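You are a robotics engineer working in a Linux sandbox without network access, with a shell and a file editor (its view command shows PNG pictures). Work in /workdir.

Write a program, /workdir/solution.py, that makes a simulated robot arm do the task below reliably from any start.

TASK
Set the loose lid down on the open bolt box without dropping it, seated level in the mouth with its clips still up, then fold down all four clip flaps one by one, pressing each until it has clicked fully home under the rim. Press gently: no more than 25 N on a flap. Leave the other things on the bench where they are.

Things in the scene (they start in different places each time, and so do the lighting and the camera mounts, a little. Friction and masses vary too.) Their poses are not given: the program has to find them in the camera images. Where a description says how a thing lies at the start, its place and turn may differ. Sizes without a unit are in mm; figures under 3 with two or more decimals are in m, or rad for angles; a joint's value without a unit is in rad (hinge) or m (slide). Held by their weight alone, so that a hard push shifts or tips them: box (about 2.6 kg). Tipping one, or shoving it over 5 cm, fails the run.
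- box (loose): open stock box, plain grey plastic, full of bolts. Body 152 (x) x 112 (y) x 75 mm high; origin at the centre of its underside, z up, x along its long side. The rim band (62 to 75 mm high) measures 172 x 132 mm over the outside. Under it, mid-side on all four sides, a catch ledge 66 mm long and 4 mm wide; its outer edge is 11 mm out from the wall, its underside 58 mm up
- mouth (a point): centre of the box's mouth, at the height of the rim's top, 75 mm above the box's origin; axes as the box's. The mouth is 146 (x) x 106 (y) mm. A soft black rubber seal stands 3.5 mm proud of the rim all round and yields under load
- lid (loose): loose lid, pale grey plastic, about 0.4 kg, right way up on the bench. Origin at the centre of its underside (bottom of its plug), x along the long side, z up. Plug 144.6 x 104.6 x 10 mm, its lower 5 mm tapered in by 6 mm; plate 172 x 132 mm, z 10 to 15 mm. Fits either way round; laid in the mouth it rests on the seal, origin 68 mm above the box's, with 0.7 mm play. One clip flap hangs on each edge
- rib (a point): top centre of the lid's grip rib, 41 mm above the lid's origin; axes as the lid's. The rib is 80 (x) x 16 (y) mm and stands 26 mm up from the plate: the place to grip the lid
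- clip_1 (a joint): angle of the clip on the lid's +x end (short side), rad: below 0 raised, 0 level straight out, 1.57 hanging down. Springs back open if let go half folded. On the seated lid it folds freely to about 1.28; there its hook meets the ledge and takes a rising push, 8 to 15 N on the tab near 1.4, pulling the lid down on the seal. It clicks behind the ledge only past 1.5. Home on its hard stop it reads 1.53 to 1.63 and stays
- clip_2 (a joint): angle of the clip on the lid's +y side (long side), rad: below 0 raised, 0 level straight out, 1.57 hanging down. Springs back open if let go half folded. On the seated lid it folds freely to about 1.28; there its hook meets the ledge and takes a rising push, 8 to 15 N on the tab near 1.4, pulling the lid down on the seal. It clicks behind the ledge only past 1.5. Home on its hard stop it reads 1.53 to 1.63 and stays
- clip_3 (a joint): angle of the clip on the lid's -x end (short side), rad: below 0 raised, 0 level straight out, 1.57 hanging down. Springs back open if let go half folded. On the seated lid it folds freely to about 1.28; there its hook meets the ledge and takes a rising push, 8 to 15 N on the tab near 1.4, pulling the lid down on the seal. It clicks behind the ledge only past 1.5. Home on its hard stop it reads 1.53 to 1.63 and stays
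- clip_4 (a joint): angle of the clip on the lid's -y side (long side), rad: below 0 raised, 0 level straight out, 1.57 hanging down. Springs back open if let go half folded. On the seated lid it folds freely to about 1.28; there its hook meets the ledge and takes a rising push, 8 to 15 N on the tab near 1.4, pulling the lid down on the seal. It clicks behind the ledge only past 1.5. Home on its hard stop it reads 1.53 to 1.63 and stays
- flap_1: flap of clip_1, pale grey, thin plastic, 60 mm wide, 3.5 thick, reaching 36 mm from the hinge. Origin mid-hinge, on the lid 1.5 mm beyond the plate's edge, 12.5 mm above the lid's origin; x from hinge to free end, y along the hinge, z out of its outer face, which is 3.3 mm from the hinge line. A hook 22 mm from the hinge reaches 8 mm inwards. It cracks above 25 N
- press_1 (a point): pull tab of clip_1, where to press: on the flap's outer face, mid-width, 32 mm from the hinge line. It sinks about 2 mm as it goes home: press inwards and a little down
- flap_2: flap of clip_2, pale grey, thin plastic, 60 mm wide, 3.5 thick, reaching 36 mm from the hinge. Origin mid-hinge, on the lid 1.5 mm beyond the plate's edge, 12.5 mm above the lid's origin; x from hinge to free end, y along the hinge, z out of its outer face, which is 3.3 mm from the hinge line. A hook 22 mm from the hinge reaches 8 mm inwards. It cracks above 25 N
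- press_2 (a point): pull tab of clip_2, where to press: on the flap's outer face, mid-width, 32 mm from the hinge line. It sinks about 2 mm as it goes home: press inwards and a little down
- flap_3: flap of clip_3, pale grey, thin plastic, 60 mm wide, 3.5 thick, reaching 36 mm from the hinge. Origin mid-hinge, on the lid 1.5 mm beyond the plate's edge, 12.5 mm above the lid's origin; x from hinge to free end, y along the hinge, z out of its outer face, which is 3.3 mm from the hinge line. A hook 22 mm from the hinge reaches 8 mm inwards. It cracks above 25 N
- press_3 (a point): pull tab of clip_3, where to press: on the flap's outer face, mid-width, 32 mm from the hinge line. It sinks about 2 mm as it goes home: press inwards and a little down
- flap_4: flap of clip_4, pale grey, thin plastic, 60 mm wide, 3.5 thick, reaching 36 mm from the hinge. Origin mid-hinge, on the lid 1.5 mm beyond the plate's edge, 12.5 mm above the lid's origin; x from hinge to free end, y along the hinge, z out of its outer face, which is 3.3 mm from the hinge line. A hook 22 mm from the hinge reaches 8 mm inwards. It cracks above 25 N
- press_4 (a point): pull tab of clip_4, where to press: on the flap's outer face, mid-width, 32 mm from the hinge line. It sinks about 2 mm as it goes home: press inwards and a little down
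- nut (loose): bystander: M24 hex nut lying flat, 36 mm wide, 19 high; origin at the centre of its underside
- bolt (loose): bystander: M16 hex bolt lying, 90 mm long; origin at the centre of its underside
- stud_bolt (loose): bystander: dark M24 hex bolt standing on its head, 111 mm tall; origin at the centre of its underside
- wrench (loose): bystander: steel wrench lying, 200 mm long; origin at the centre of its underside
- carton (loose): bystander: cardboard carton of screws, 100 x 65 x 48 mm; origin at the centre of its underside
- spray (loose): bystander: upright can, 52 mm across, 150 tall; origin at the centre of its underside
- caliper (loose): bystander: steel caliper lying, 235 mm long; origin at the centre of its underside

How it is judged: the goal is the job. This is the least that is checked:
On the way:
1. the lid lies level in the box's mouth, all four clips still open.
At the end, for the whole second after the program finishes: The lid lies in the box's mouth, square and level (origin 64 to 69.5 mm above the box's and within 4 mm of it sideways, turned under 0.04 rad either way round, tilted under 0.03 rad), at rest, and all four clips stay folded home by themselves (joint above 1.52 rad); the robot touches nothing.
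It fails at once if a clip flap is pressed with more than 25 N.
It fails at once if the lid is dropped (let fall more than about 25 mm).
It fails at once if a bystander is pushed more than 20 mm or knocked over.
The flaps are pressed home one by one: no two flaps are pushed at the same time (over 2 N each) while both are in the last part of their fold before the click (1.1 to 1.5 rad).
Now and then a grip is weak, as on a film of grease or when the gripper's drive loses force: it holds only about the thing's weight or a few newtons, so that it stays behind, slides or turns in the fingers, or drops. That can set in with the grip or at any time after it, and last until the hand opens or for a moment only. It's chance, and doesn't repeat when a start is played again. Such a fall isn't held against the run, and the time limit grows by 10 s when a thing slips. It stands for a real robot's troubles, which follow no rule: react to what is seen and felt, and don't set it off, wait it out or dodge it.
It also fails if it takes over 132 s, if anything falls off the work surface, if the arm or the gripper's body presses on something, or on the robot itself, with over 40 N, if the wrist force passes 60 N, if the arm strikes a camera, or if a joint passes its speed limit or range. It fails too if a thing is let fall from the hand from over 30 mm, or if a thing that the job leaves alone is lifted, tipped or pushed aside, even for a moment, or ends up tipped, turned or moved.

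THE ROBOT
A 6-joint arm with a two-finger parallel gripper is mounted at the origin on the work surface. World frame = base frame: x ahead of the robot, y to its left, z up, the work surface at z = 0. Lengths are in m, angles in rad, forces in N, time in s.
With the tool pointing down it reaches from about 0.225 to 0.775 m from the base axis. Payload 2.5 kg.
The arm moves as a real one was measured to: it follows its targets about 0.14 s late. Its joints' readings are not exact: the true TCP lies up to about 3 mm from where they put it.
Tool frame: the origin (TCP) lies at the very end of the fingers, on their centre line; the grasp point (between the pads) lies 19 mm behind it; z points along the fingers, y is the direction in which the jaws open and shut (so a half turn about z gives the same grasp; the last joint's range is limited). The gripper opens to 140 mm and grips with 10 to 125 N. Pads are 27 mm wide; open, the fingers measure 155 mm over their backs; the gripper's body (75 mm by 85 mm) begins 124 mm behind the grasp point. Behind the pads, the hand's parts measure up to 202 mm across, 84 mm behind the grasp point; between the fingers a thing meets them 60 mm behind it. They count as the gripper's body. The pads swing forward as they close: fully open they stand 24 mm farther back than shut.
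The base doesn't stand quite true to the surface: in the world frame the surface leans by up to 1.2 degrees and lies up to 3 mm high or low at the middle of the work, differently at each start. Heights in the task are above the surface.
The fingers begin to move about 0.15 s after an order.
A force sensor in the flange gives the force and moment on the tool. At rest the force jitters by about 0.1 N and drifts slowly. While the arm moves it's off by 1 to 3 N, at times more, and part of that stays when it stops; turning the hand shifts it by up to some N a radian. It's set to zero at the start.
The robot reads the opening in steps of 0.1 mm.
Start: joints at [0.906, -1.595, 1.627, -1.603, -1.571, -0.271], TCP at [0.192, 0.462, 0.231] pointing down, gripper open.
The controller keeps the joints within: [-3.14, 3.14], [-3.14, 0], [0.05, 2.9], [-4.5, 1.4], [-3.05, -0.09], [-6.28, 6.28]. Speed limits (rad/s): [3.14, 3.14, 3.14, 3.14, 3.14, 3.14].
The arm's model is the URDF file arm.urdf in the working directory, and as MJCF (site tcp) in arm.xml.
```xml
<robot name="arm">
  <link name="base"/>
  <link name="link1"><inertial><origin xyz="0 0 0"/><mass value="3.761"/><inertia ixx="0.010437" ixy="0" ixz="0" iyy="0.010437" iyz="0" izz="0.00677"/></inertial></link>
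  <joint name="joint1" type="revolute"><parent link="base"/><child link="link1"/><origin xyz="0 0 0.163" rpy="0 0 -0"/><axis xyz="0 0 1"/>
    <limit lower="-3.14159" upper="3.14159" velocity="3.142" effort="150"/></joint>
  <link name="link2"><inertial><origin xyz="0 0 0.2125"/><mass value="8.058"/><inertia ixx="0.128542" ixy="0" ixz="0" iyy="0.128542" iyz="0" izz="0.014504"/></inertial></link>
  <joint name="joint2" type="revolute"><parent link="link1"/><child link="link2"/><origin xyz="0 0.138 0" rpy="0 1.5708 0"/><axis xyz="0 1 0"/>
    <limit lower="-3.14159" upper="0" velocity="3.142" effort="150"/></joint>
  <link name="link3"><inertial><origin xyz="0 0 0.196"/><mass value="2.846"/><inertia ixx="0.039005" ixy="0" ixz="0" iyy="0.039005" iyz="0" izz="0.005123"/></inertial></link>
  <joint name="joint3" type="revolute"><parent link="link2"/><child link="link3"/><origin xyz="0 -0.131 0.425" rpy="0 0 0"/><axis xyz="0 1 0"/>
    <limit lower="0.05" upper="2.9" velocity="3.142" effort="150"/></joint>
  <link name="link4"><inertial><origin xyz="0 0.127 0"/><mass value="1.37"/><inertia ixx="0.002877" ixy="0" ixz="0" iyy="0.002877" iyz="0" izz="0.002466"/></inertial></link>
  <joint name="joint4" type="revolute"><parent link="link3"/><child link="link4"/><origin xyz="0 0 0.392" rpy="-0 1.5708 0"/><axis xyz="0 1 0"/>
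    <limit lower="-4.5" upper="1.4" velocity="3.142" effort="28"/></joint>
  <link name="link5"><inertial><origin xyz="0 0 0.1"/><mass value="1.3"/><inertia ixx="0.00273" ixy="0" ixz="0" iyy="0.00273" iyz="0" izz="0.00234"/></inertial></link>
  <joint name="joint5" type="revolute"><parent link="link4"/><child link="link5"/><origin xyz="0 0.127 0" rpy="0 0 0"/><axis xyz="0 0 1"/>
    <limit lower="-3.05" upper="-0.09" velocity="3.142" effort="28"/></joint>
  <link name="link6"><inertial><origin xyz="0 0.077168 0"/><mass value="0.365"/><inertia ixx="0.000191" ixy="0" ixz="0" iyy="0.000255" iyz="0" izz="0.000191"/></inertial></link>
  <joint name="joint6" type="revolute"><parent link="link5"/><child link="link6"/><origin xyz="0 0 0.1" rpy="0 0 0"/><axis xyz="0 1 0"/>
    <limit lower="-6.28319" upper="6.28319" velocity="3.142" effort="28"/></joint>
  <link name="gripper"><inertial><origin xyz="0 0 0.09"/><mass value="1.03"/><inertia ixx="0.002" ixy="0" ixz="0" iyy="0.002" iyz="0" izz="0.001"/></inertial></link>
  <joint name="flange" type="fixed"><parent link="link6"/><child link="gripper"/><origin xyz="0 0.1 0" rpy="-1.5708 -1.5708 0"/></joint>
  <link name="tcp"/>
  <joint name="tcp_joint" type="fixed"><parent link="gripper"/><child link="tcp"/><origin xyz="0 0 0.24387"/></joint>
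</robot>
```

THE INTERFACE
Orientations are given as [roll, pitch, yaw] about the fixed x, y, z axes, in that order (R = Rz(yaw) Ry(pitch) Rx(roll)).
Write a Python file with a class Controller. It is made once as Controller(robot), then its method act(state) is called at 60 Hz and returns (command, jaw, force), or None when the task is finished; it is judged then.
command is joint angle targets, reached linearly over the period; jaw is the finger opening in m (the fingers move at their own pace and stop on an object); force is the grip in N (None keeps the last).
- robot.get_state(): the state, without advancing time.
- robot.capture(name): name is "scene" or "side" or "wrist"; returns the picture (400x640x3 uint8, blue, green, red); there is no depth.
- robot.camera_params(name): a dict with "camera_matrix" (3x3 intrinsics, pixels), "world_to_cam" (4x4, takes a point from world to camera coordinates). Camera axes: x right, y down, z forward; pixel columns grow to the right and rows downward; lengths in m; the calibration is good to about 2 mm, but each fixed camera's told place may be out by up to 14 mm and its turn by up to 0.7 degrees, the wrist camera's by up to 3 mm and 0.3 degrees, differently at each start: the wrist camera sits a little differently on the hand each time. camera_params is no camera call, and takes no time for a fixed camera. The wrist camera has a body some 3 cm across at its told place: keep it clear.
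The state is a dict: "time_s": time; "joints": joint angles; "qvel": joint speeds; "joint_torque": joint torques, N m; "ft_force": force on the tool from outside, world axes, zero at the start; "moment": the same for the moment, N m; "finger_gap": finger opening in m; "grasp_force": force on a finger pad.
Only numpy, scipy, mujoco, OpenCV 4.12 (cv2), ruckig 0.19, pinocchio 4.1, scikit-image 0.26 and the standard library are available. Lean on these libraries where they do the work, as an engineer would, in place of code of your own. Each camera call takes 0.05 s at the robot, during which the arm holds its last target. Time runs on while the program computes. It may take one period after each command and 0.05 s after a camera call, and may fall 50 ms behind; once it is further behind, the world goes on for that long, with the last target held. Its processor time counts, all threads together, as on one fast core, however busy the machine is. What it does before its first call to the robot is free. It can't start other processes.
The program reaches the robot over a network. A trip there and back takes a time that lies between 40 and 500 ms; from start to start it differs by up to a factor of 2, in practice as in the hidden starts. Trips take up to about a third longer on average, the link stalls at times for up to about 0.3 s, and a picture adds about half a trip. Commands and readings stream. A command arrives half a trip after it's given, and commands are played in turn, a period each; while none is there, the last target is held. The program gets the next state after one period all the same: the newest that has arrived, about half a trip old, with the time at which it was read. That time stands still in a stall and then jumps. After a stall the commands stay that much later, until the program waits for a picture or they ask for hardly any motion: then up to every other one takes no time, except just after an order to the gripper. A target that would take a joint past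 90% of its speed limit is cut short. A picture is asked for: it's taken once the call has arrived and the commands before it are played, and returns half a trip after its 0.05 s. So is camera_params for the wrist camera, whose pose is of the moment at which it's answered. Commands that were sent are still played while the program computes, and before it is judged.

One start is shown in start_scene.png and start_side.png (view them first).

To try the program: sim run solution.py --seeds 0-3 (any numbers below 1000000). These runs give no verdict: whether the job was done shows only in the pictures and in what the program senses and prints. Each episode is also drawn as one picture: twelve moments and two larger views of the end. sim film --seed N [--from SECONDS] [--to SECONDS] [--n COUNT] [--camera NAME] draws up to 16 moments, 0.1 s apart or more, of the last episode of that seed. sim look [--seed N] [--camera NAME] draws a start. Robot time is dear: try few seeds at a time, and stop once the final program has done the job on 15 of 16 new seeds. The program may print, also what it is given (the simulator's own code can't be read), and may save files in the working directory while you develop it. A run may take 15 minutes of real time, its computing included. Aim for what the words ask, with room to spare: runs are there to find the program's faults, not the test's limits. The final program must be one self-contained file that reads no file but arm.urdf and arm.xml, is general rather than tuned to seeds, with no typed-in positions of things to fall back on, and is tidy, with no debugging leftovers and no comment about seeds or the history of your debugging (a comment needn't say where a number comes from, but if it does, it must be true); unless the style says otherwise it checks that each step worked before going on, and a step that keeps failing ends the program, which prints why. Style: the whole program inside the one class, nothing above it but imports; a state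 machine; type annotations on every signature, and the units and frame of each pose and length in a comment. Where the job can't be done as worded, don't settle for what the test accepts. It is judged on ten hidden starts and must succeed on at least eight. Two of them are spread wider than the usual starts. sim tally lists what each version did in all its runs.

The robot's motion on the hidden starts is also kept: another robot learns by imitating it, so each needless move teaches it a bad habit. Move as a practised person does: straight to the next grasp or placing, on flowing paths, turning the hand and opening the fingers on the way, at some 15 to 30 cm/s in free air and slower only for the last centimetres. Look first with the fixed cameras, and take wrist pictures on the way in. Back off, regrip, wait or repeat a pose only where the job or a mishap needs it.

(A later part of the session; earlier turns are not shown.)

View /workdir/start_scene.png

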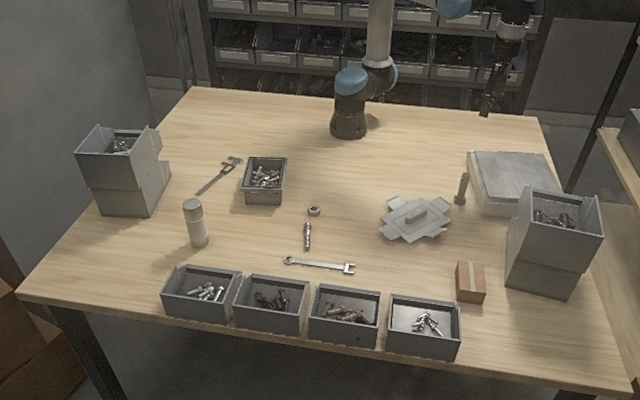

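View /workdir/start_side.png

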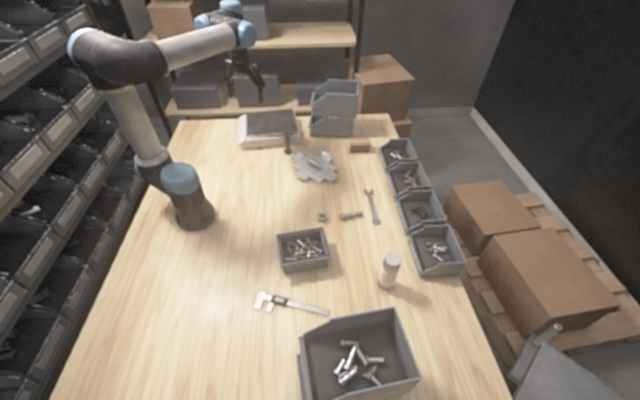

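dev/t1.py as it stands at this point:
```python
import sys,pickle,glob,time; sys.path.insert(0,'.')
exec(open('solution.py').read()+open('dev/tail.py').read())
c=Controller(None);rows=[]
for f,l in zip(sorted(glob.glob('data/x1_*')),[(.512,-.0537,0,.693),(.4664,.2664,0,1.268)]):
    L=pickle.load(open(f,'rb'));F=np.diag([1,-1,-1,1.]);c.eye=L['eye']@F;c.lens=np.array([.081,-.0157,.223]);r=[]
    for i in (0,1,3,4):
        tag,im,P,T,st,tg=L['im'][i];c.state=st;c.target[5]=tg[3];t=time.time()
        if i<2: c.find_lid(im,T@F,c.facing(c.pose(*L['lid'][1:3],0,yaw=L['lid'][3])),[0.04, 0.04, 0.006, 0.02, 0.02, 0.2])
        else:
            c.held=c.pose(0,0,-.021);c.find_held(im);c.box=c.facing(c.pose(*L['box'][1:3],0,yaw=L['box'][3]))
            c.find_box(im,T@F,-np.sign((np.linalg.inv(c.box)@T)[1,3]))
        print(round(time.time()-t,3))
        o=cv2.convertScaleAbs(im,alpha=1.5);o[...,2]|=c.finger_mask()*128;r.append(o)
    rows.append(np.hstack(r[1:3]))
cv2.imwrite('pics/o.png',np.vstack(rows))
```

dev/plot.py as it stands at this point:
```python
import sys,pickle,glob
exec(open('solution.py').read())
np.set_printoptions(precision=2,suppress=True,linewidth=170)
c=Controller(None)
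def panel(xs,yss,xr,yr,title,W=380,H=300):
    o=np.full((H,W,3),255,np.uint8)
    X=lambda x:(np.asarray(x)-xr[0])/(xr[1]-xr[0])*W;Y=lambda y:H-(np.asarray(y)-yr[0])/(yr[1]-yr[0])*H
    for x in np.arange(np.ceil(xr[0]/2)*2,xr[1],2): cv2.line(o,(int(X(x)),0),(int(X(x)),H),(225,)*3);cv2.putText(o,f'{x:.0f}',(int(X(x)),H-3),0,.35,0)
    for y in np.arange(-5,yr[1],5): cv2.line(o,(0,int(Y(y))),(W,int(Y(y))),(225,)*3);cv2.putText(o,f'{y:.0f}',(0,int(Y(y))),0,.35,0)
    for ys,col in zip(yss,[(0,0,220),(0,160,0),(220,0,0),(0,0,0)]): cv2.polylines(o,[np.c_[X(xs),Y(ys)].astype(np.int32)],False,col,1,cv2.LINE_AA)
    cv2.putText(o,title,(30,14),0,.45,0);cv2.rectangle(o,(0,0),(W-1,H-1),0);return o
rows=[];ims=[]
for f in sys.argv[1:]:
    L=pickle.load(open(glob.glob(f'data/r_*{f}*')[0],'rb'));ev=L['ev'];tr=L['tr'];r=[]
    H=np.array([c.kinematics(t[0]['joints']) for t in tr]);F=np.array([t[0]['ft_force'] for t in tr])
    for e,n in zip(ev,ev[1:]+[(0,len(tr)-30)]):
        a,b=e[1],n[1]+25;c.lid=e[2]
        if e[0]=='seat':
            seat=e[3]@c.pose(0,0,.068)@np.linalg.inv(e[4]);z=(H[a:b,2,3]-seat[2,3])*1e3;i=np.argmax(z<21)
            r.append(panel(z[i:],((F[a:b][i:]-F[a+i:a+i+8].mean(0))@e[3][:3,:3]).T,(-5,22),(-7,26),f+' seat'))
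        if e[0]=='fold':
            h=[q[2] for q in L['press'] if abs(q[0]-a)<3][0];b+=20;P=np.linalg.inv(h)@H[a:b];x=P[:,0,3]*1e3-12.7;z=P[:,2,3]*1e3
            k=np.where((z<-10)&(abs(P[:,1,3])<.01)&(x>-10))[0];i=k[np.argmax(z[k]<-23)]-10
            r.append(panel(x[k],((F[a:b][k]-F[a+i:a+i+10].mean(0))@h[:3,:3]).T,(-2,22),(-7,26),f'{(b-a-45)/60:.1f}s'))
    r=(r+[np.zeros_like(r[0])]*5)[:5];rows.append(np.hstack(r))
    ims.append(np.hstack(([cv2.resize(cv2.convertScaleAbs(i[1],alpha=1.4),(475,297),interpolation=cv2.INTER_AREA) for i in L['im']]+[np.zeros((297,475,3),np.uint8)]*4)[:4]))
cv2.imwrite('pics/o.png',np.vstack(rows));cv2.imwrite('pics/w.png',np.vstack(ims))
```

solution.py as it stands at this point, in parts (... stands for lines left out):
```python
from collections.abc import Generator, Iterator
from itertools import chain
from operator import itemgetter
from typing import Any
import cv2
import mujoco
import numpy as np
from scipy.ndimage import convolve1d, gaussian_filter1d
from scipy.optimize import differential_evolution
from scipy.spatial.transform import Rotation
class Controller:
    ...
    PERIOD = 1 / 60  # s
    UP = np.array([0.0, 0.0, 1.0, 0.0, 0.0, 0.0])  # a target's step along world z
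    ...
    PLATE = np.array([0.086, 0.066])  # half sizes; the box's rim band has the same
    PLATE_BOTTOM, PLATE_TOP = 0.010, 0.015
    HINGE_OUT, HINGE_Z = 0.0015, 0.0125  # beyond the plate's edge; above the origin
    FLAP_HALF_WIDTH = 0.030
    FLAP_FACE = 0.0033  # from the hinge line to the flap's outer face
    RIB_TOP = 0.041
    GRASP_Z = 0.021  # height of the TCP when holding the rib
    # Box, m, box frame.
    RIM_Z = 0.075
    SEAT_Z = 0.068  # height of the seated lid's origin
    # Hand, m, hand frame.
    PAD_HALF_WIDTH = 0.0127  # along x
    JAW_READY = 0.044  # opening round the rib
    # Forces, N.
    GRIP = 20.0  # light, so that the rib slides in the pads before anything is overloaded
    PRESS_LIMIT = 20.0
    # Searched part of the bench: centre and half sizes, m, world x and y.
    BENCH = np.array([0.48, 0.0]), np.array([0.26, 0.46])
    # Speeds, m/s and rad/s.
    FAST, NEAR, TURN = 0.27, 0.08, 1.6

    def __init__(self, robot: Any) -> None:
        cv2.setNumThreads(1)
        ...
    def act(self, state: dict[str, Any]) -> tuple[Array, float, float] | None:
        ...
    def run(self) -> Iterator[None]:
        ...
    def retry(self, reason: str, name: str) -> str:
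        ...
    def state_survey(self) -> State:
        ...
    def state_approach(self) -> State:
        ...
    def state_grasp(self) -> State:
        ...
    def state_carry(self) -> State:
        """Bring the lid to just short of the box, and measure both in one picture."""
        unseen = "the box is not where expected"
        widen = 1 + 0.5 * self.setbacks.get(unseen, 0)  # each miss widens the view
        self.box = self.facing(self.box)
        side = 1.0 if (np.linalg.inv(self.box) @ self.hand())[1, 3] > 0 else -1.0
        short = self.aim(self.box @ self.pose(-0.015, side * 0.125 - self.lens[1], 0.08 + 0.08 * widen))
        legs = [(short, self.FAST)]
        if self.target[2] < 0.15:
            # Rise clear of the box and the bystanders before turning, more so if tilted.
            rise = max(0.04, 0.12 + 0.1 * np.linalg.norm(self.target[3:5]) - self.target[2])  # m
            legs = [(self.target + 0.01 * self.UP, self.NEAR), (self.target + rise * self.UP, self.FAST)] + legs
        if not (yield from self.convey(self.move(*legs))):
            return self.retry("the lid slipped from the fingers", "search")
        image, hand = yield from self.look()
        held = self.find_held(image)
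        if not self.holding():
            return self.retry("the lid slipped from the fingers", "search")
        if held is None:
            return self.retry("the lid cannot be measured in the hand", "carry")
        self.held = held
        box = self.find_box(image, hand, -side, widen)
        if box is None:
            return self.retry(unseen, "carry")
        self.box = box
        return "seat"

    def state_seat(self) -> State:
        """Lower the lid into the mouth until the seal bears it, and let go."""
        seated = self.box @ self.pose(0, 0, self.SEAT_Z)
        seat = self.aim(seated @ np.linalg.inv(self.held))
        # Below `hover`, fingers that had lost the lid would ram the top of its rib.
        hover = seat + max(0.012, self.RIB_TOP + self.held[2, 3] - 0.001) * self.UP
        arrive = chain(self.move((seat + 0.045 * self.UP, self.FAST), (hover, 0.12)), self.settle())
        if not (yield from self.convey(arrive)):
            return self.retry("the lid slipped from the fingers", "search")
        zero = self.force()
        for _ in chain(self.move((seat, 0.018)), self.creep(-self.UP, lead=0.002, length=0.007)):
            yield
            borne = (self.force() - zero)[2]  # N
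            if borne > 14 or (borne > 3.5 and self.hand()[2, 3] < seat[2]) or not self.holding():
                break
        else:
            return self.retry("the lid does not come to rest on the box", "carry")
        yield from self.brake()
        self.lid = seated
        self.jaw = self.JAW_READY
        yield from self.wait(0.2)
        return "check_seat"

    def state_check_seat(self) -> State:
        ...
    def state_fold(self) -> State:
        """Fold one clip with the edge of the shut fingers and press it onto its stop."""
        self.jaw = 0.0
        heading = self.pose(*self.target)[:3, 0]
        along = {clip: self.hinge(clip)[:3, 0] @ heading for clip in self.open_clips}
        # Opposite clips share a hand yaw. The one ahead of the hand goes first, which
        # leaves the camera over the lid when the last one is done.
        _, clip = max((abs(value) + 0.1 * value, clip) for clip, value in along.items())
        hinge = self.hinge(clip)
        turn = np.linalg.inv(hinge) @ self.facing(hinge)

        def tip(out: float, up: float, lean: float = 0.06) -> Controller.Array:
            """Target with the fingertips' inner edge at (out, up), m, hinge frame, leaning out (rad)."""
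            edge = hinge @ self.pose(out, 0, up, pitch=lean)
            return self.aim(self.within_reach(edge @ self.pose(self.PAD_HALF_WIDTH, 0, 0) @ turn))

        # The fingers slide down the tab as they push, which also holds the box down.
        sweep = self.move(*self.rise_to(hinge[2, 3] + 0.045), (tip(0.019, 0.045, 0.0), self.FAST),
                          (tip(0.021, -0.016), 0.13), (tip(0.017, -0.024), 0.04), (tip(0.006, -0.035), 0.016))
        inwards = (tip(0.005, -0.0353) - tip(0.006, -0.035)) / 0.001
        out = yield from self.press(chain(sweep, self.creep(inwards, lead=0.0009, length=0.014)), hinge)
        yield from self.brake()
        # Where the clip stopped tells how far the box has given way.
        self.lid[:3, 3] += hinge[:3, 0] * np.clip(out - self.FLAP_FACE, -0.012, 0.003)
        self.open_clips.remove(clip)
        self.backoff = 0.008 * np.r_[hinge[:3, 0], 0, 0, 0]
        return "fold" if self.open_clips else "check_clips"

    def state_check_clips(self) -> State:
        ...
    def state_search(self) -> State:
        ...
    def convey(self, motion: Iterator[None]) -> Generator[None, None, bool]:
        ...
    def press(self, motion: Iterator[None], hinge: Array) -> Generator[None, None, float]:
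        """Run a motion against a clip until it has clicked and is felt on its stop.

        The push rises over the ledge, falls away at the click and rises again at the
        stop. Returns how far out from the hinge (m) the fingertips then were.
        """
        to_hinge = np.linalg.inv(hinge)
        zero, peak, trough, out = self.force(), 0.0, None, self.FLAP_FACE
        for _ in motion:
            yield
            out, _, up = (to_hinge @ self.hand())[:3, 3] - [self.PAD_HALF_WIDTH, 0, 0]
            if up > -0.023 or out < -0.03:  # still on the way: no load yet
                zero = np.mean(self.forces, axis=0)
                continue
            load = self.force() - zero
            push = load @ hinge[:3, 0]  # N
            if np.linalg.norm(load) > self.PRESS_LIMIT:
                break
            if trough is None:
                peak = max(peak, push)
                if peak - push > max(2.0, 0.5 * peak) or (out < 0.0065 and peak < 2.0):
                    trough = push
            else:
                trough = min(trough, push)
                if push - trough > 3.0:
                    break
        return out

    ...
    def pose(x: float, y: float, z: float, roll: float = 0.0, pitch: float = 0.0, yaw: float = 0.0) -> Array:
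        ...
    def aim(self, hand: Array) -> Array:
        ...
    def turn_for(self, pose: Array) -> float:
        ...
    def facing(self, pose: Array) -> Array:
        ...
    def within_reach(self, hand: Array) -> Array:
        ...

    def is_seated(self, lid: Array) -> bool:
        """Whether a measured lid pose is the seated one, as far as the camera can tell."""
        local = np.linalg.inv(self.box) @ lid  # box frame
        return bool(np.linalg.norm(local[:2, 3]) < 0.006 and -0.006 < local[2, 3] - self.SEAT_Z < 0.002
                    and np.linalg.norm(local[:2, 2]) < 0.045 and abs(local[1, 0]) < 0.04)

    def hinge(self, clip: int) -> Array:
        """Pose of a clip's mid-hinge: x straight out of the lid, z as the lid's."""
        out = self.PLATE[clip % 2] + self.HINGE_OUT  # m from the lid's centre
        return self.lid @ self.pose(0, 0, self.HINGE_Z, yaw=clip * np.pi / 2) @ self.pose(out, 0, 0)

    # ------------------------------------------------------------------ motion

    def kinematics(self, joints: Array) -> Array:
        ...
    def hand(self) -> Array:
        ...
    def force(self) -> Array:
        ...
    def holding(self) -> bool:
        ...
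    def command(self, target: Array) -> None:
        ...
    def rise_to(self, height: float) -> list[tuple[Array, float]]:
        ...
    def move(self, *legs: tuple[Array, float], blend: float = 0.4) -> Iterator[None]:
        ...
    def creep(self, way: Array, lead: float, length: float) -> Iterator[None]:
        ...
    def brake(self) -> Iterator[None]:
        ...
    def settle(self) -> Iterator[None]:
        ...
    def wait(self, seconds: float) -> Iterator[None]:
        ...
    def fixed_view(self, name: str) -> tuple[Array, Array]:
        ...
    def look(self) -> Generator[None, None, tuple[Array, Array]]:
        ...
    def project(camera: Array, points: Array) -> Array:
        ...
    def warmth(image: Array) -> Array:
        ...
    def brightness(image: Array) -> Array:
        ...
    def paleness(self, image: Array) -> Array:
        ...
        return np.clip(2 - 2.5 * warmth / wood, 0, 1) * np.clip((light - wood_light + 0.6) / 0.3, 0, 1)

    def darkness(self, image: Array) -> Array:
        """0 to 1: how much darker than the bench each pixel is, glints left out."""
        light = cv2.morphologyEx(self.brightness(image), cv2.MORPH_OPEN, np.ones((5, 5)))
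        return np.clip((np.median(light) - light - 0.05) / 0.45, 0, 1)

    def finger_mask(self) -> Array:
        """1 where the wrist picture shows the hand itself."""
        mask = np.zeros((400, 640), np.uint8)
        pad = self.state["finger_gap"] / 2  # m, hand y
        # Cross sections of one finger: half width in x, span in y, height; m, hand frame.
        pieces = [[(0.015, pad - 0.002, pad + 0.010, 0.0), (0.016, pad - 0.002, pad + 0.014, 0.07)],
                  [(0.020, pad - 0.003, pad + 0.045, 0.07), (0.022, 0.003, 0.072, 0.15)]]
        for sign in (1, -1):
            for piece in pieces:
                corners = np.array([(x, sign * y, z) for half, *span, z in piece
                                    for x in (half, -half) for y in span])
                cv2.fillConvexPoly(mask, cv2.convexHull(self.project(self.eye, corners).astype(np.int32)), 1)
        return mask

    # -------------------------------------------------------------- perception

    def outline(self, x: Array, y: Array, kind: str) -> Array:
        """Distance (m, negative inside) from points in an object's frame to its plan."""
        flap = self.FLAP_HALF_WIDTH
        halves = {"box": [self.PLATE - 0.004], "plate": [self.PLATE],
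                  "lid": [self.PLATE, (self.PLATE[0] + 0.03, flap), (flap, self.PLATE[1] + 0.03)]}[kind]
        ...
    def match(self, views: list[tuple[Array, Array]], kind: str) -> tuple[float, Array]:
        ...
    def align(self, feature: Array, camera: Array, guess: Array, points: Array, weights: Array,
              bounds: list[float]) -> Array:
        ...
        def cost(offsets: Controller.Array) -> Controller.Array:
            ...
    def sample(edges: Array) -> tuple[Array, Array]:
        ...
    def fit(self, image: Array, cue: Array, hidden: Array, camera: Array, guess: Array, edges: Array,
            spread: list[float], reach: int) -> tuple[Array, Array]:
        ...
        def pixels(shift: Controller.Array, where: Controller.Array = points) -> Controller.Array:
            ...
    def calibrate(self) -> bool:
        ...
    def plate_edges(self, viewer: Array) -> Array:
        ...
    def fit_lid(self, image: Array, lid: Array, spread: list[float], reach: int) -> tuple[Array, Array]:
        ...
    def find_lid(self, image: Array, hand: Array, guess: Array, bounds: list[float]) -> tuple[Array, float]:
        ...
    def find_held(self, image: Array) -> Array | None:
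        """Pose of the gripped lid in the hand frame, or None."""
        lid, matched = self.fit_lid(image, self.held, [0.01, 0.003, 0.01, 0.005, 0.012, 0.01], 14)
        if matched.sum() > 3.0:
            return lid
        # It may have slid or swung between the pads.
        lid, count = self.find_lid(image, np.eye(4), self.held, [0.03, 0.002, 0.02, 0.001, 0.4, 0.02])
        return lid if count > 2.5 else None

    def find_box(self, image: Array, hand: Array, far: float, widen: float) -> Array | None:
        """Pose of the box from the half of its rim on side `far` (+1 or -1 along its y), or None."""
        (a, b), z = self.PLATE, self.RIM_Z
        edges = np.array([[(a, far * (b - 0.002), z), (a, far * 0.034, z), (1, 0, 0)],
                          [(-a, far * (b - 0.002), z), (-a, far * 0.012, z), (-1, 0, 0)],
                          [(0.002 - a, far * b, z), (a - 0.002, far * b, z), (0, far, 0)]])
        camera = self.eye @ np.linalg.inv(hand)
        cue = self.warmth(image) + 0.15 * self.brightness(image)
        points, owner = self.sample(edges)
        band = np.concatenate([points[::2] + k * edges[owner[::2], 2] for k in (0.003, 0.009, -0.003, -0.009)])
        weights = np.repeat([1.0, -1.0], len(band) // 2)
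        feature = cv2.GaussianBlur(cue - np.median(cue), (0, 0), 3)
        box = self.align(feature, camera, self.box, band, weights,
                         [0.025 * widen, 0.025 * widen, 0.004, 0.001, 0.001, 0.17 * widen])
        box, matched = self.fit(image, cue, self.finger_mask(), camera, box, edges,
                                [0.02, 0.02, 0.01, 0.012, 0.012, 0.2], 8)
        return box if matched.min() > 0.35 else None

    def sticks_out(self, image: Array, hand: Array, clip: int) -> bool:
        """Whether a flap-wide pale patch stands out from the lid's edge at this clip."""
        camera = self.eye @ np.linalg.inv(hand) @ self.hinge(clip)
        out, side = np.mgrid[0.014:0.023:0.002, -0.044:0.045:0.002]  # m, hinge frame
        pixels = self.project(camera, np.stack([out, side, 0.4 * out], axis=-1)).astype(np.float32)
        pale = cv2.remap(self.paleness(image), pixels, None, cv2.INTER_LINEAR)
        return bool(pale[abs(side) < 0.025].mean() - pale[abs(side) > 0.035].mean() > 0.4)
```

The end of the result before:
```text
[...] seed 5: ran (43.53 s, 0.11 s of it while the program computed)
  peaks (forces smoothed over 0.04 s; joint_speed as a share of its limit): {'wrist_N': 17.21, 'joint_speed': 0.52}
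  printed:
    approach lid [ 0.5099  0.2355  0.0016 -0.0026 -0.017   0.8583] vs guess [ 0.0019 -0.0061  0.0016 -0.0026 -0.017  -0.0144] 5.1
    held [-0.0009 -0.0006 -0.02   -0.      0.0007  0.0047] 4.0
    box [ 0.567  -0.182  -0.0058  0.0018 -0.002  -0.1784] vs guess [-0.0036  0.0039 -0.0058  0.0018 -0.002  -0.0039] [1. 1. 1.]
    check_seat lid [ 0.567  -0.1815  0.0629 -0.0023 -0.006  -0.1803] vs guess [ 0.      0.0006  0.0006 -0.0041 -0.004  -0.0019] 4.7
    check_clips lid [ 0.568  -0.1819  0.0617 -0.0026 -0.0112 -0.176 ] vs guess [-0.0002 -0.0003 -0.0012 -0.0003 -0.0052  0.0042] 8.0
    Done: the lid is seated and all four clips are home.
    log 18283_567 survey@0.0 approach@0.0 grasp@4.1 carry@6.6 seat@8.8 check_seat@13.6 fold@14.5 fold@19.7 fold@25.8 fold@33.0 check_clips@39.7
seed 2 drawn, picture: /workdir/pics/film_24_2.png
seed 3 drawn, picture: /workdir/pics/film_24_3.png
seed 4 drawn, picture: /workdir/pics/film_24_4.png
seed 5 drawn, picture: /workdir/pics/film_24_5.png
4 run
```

```bash
cd /workdir; python dev/plot.py 18297 18238 18282 18283
```

View /workdir/pics/w.png

```text
Traceback (most recent call last):
  File "/workdir/dev/plot.py", line 25, in <module>
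    r=(r+[np.zeros_like(r[0])]*5)[:5];rows.append(np.hstack(r))
                        ~^^^
IndexError: list index out of range
```

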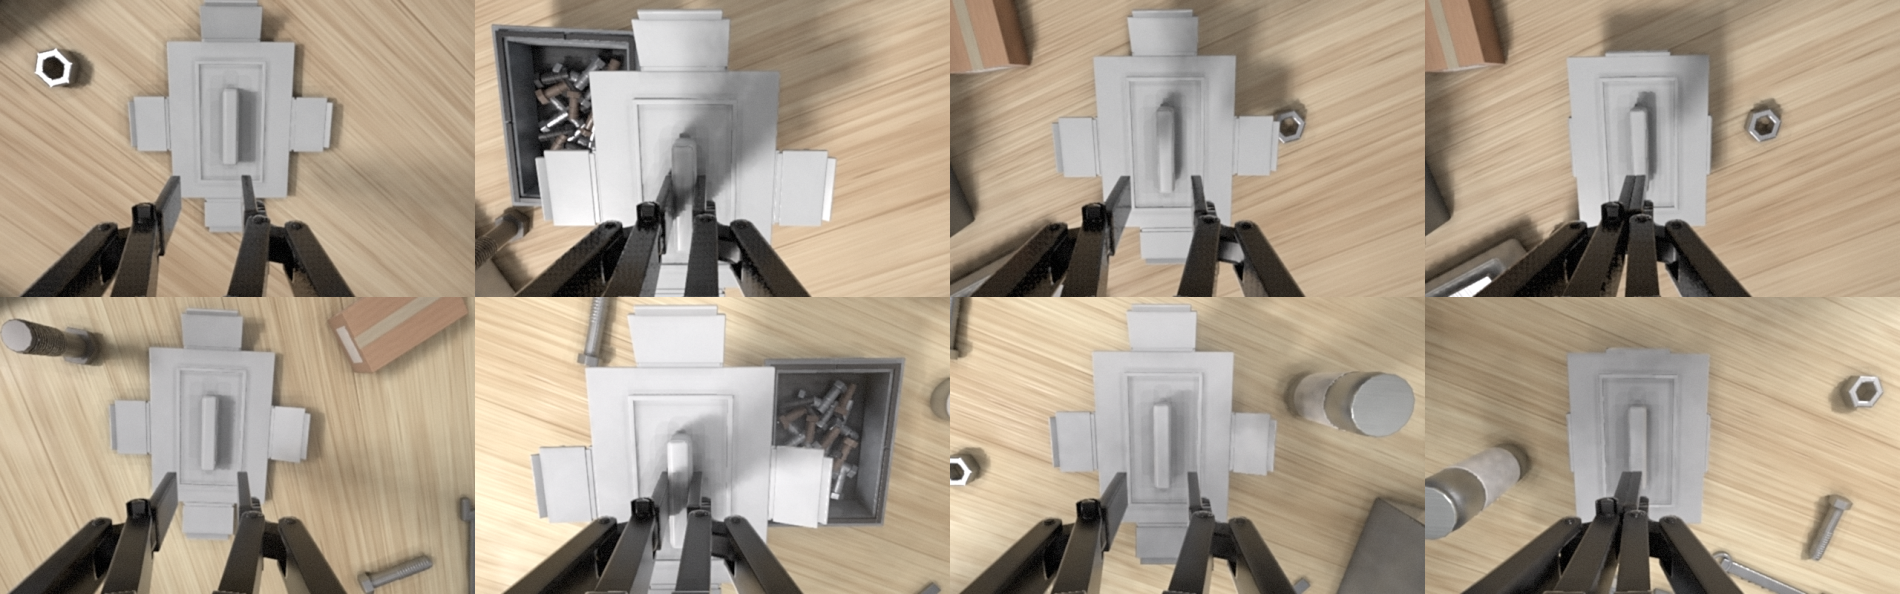

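```bash
cd /workdir; sed -i 's/np.zeros_like(r\[0\])/np.zeros((300,380,3),np.uint8)/' dev/plot.py; python dev/plot.py 18297 18282 18283
cat > dev/rb.py <<'E'
import sys,pickle,glob,time
exec(open('solution.py').read()+open('dev/tail.py').read())
c=Controller(None);r=[]
fit=B.fit
def f2(s,image,cue,hid,cam,guess,edges,*a):
    T,m=fit(s,image,cue,hid,cam,guess,edges,*a)
    for p in s.project(cam@T,s.sample(edges)[0]): cv2.circle(s.o,tuple(p.round().astype(int).tolist()),1,(0,0,255),-1)
    return T,m
B.fit=f2
for f in sys.argv[1:]:
    L=pickle.load(open(glob.glob(f'data/r_*{f}*')[0],'rb'));c.eye=L['eye'];c.lens=L['lens']
    for n,im,h,st,lid,box,held in [i for i in L['im'] if i[0]=='carry'][:2]:
        c.state=st;c.box=box;c.held=held;c.o=cv2.convertScaleAbs(im,alpha=1.4);print(f)
        c.find_held(im);c.find_box(im,h,-np.sign((np.linalg.inv(box)@h)[1,3]),1);r.append(c.o)
r+=[r[0]*0]*(-len(r)%3)
cv2.imwrite('pics/w.png',np.vstack([np.hstack(r[i:i+3]) for i in range(0,len(r),3)]))
E
python dev/rb.py 18297 18238 18282 18283
```

View /workdir/pics/w.png

View /workdir/pics/o.png

```text
18297
held [ 0.0002  0.0003 -0.0211  0.     -0.0018 -0.0032] 4.0
box [ 0.5241  0.2441  0.0014  0.0002  0.0012 -0.3348] vs guess [0.0062 0.0116 0.0014 0.0002 0.0012 0.0143] [0.9 0.5 0.9]
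18297
held [ 0.0004 -0.     -0.0222 -0.      0.002  -0.0006] 4.0
box [ 0.5256  0.2503  0.0019  0.0014 -0.0008 -0.3319] vs guess [-0.0006  0.0063  0.0005  0.0012 -0.002   0.0029] [1. 1. 1.]
18238
held [ 0.0008 -0.0002 -0.0205  0.0001 -0.0006 -0.0077] 3.9
box None vs guess None [1.  0.2 1. ]
18238
held [ 0.0007 -0.0002 -0.0205  0.0001 -0.0014 -0.0068] 4.0
box None vs guess None [0.7 0.  0.3]
18282
 lid [ 0.0028 -0.0011 -0.0175  0.0107 -0.0279 -0.0063] vs guess [ 0.0028 -0.0011  0.0035  0.0107 -0.0279 -0.0063] 3.2
held [ 0.0028 -0.0011 -0.0175  0.0107 -0.0279 -0.0063] 3.2
box [ 0.5621  0.1662 -0.0021 -0.0009 -0.0018  2.8092] vs guess [ 0.004  -0.0029 -0.0021 -0.0009 -0.0018 -0.0706] [1. 1. 1.]
18283
held [-0.0009 -0.0006 -0.02   -0.      0.0007  0.0047] 4.0
box [ 0.567  -0.182  -0.0058  0.0018 -0.002  -0.1784] vs guess [-0.0036  0.0039 -0.0058  0.0018 -0.002  -0.0039] [1. 1. 1.]
```

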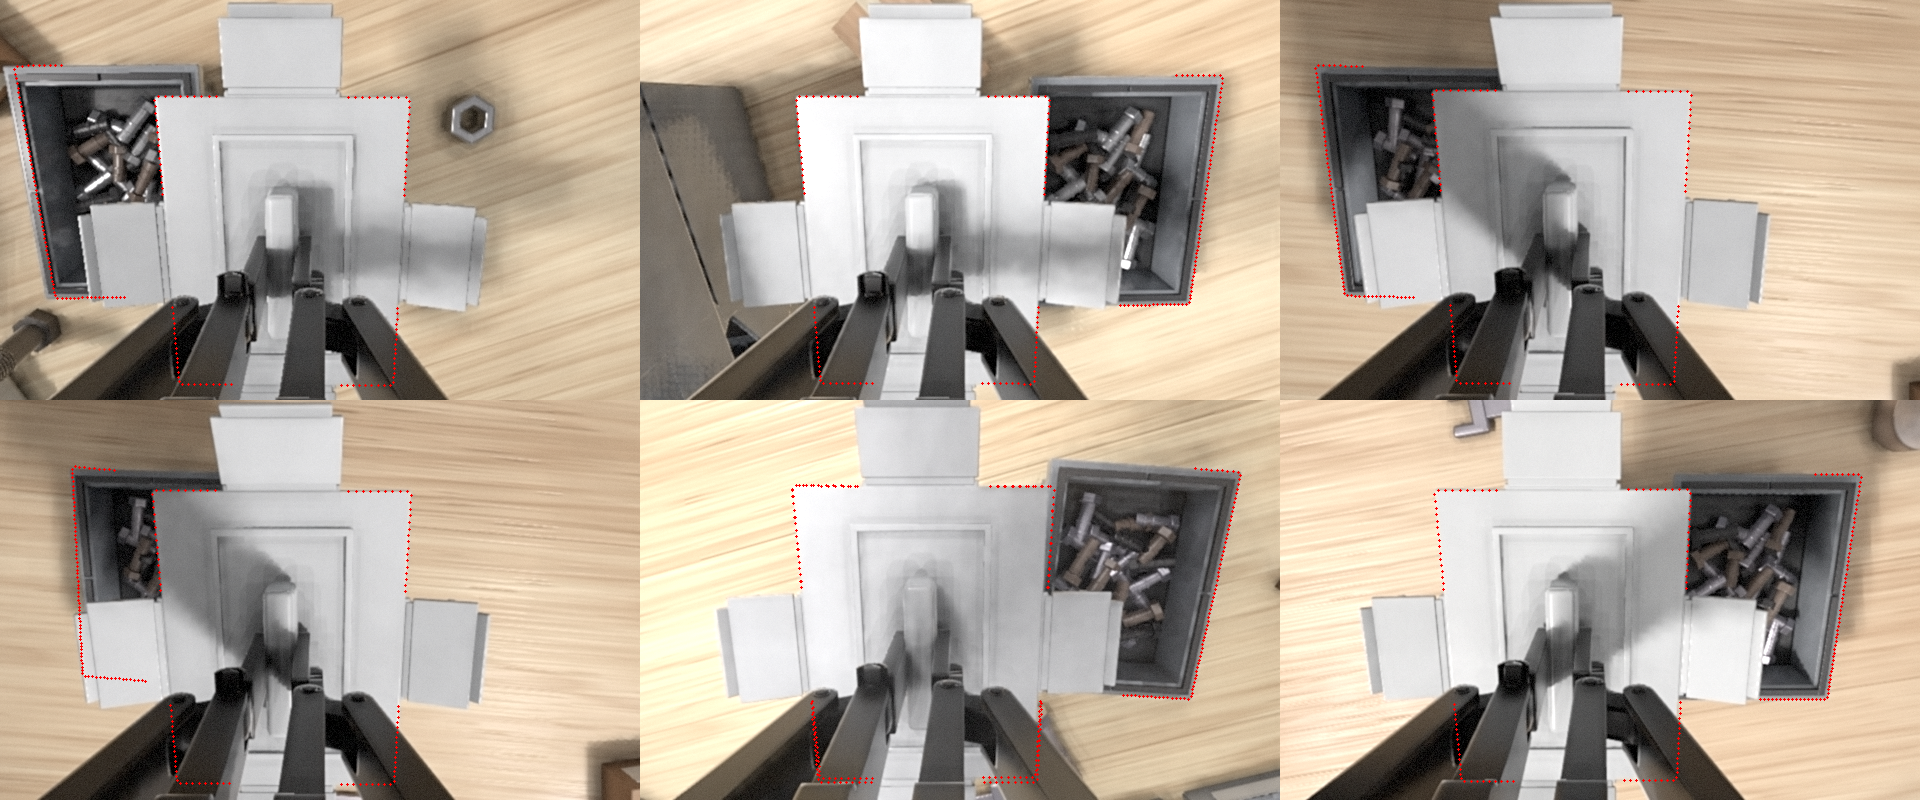

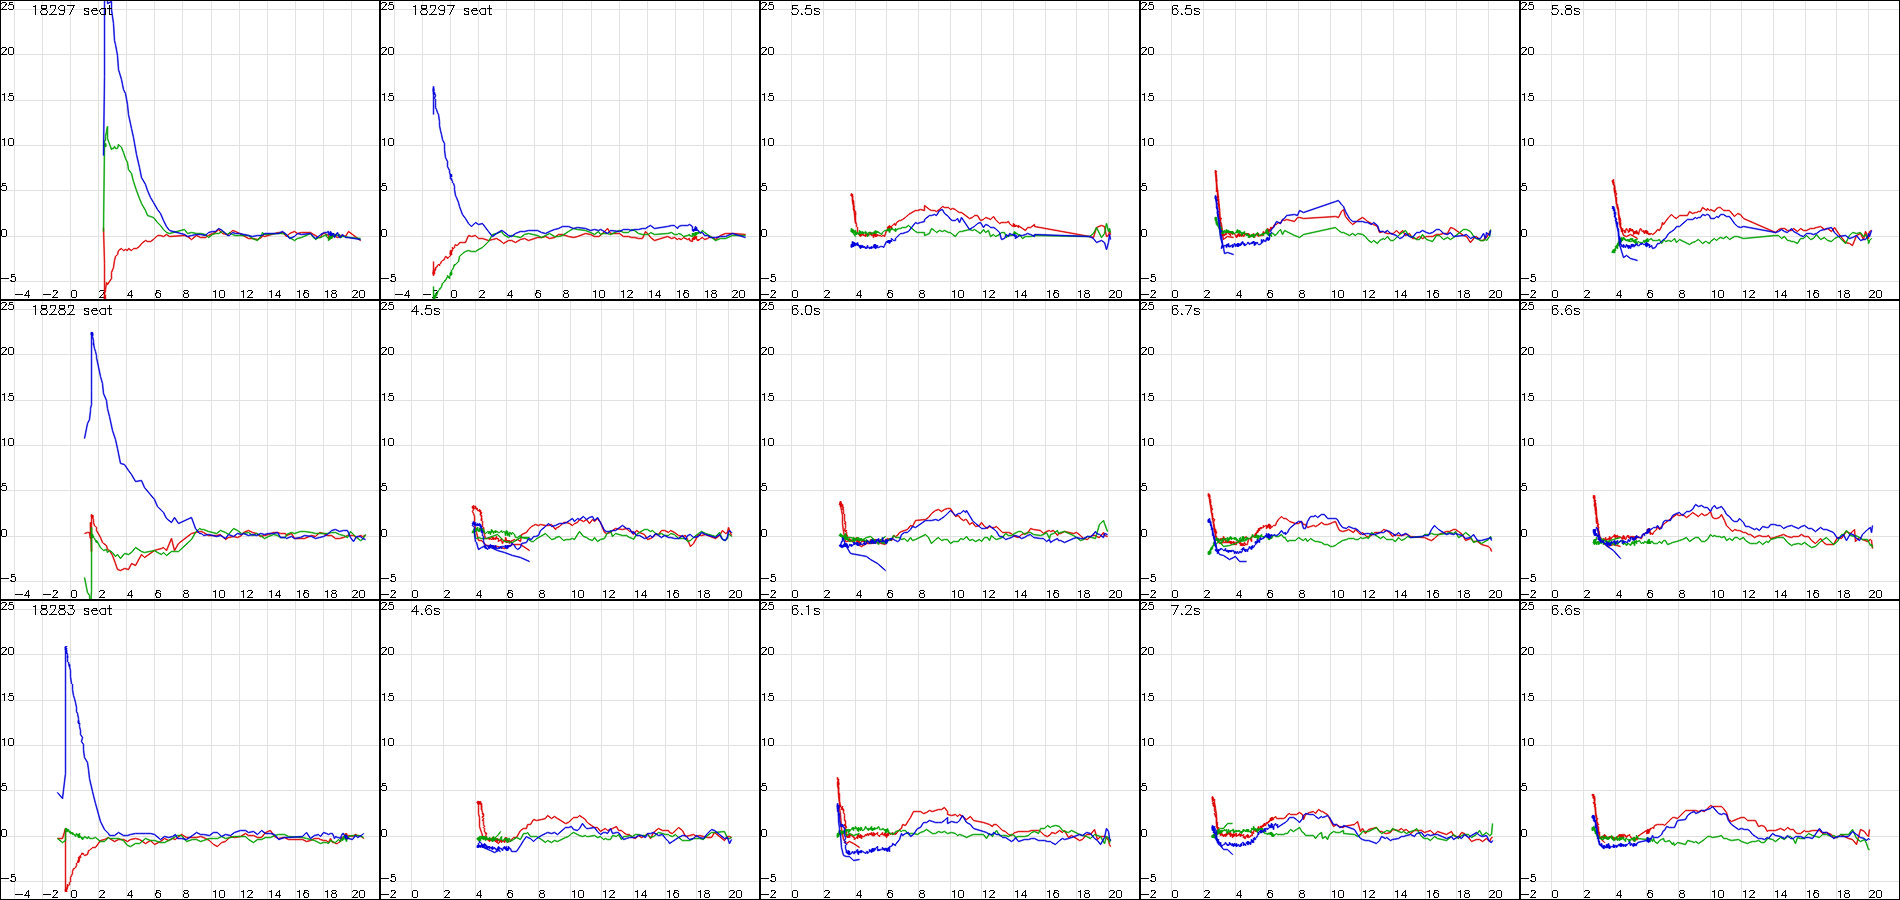

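```bash
cd /workdir; cat > dev/edit2.py <<'E'
s=open('solution.py').read()
def rep(a,b):
    global s
    assert s.count(a)==1,a
    s=s.replace(a,b)
a=s.index("    def find_box");b=s.index("    def sticks_out")
s=s[:a]+'''    def find_box(self, image: Array, hand: Array, far: float, widen: float) -> Array | None:
        """Pose of the box from the half of its rim on side `far` (+1 or -1 along its y), or None."""
        (a, b), z = self.PLATE, self.RIM_Z
        # The +x end is seen from just outside, so its outline is the band's lower edge,
        # and the ledge spoils the middle of it.
        edges = np.array([[(a, far * (b - 0.002), self.BAND_Z), (a, far * 0.034, self.BAND_Z), (1, 0, 0)],
                          [(-a, far * (b - 0.002), z), (-a, far * 0.012, z), (-1, 0, 0)],
                          [(0.002 - a, far * b, z), (a - 0.002, far * b, z), (0, far, 0)]])
        camera = self.eye @ np.linalg.inv(hand)
        hidden = self.finger_mask() | self.held_mask()
        warmth = self.warmth(image)
        wood = np.percentile(warmth[hidden == 0], 70)
        feature = np.where(hidden, 0, np.clip(cv2.blur(warmth, (5, 5)) / wood, 0.3, 0.8) - 0.55)
        points, owner = self.sample(edges)
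        band = np.concatenate([points + k * edges[owner, 2] for k in (0.002, 0.007, -0.002, -0.007)])
        box = self.align(feature, camera, self.box, band, np.repeat([1.0, -1.0], len(band) // 2),
                         [0.025 * widen, 0.025 * widen, 0.008, 0.001, 0.001, 0.17 * widen])
        box, matched = self.fit(image, warmth + 0.04 * self.brightness(image), hidden, camera, box, edges,
                                [0.02, 0.02, 0.01, 0.012, 0.012, 0.2], 8)
        return box if matched.min() > 0.3 else None

'''+s[b:]
a=s.index("    def finger_mask");b=s.index("    # -------------------------------------------------------------- perception")
s=s[:a]+'''    def cover(self, solids: list[Array]) -> Array:
        """1 where convex solids (corners in m, hand frame) lie in the wrist picture."""
        mask = np.zeros((400, 640), np.uint8)
        for corners in solids:
            cv2.fillConvexPoly(mask, cv2.convexHull(self.project(self.eye, corners).astype(np.int32)), 1)
        return mask

    def finger_mask(self) -> Array:
        """1 where the wrist picture shows the hand itself."""
        pad = self.state["finger_gap"] / 2  # m, hand y
        # Cross sections of one finger: half width in x, span in y, height; m, hand frame.
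        pieces = [[(0.015, pad - 0.002, pad + 0.010, 0.0), (0.016, pad - 0.002, pad + 0.014, 0.07)],
                  [(0.020, pad - 0.003, pad + 0.045, 0.07), (0.022, 0.003, 0.072, 0.15)]]
        return self.cover([np.array([(x, sign * y, z) for half, *span, z in piece for x in (half, -half) for y in span])
                           for sign in (1, -1) for piece in pieces])

    def held_mask(self) -> Array:
        """1 where the wrist picture shows the gripped lid, its flaps raised or level."""
        a, b = self.PLATE + 0.002
        solids = [(self.held, [(x, y, self.PLATE_TOP, 1) for x in (a, -a) for y in (b, -b)])]
        flap = [(x, y, z, 1) for x, z in ((0, 0), (0.038, 0), (0.036, 0.018), (0.028, 0.028))
                for y in (0.031, -0.031)]  # m, hinge frame
        solids += [(self.hinge(self.held, clip), flap) for clip in range(4)]
        return self.cover([np.array(corners) @ frame[:3].T for frame, corners in solids])

'''+s[b:]
rep('''    def hinge(self, clip: int) -> Array:
        """Pose of a clip's mid-hinge: x straight out of the lid, z as the lid's."""''','''    def hinge(self, lid: Array, clip: int) -> Array:
        """Pose of a clip's mid-hinge, in the frame `lid` is given in: x straight out, z as the lid's."""''')
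rep("return self.lid @ self.pose(0, 0, self.HINGE_Z","return lid @ self.pose(0, 0, self.HINGE_Z")
s=s.replace("self.hinge(clip)","self.hinge(self.lid, clip)")
rep("    RIM_Z = 0.075\n","    BAND_Z, RIM_Z = 0.062, 0.075  # bottom and top of the rim band\n")
rep('''[0.01, 0.003, 0.01, 0.005, 0.012, 0.01], 14)
        if matched.sum() > 3.0:''','''[0.003, 0.001, 0.001, 0.005, 0.012, 0.01], 4)
        if matched.sum() > 2.6:''')
rep('''        widen = 1 + 0.5 * self.setbacks.get(unseen, 0)  # each miss widens the view
        self.box = self.facing(self.box)
        side = 1.0 if (np.linalg.inv(self.box) @ self.hand())[1, 3] > 0 else -1.0
        short = self.aim(self.box @ self.pose(-0.015, side * 0.125 - self.lens[1], 0.08 + 0.08 * widen))
''','''        misses = self.setbacks.get(unseen, 0)
        self.box = self.facing(self.box)
        # Look from the nearer side; after a miss from +y, where the lid hides less, and from higher up.
        side = 1.0 if misses or (np.linalg.inv(self.box) @ self.hand())[1, 3] > 0 else -1.0
        short = self.aim(self.box @ self.pose(0.02, side * (0.127 + 0.01 * misses) - self.lens[1], 0.16 + 0.03 * misses))
''')
rep("-side, widen)","-side, 1 + 0.5 * misses)")
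rep("chain(self.move((seat, 0.018)), self.creep(-self.UP, lead=0.002, length=0.007))","chain(self.move((seat + 0.0025 * self.UP, 0.02)), self.creep(-self.UP, lead=0.0016, length=0.01))")
rep('''            borne = (self.force() - zero)[2]  # N
            if borne > 14 or (borne > 3.5 and self.hand()[2, 3] < seat[2]) or not self.holding():''','''            if (self.force() - zero)[2] > self.SEAT_FORCE or not self.holding():''')
rep("    PRESS_LIMIT = 20.0\n","    SEAT_FORCE = 7.0  # the lid's weight and a little more\n    STOP_RISE = 3.5  # rise of the push that tells a clip is on its hard stop\n    PRESS_LIMIT = 19.0\n")
rep("(tip(0.006, -0.035), 0.016))","(tip(0.005, -0.036), 0.018))")
rep("(tip(0.005, -0.0353) - tip(0.006, -0.035))","(tip(0.004, -0.0363) - tip(0.005, -0.036))")
rep("zero, peak, trough, out = self.force(), 0.0, None, self.FLAP_FACE","zero, trough, out = self.force(), np.inf, self.FLAP_FACE")
a=s.index("            push = load @");b=s.index("        return out\n")
s=s[:a]+'''            push = load @ hinge[:3, 0]  # N
            if out < self.FLAP_FACE + 0.005:  # past the top of the ledge's push
                trough = min(trough, push)
            if push - trough > self.STOP_RISE or np.linalg.norm(load) > self.PRESS_LIMIT:
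                break
'''+s[b:]
open('solution.py','w').write(s)
E
python dev/edit2.py; python dev/rb.py 18297 18238 18282 18283 17838 17841
```

```text
18297
held [ 0.0001  0.0003 -0.0211  0.     -0.0014 -0.0031] 4.0
box [ 0.5269  0.2491  0.0035 -0.0009  0.0008 -0.3332] vs guess [ 0.0072  0.0173  0.0035 -0.0009  0.0008  0.0159] [0.9 0.6 0.8]
18297
held [ 0.0003 -0.     -0.0218 -0.0003  0.0072 -0.0005] 4.0
box [ 0.5264  0.2508  0.003   0.0021 -0.0005 -0.3311] vs guess [-0.      0.0071  0.0017  0.0018 -0.0017  0.0037] [1. 1. 1.]
18238
held [ 0.0008 -0.0002 -0.0207  0.0002 -0.003  -0.0078] 3.9
box None vs guess None [1.  0.2 1. ]
18238
held [ 0.0007 -0.0002 -0.0205  0.0001 -0.0013 -0.0069] 4.0
box None vs guess None [0.8 0.  0.3]
18282
held [ 0.0026  0.0005 -0.0206  0.0003 -0.0037 -0.0038] 3.3
box [ 0.5606  0.165   0.0003  0.0006 -0.0015  2.809 ] vs guess [ 0.0052 -0.0014  0.0003  0.0006 -0.0015 -0.0708] [1. 1. 1.]
18283
held [-0.0008 -0.0005 -0.0204  0.0002 -0.004   0.0044] 4.0
box [ 0.5677 -0.1814 -0.0045  0.0017 -0.0015 -0.1787] vs guess [-0.003   0.0046 -0.0045  0.0017 -0.0015 -0.0042] [1. 1. 1.]
17838
held [-0.0001  0.0005 -0.0211  0.      0.0016 -0.0044] 3.6
box [ 0.487   0.2573  0.0077  0.0009  0.0005 -0.3957] vs guess [ 0.0239  0.0016  0.0077  0.0009  0.0005 -0.0467] [1.  0.5 1. ]
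17841
held [ 0.0002  0.0003 -0.0211 -0.0001  0.0028  0.0017] 4.0
box [ 0.6079 -0.2444 -0.0015  0.0001  0.0003  0.3628] vs guess [-0.0063  0.0061 -0.0015  0.0001  0.0003  0.0138] [1.  0.9 1. ]
```

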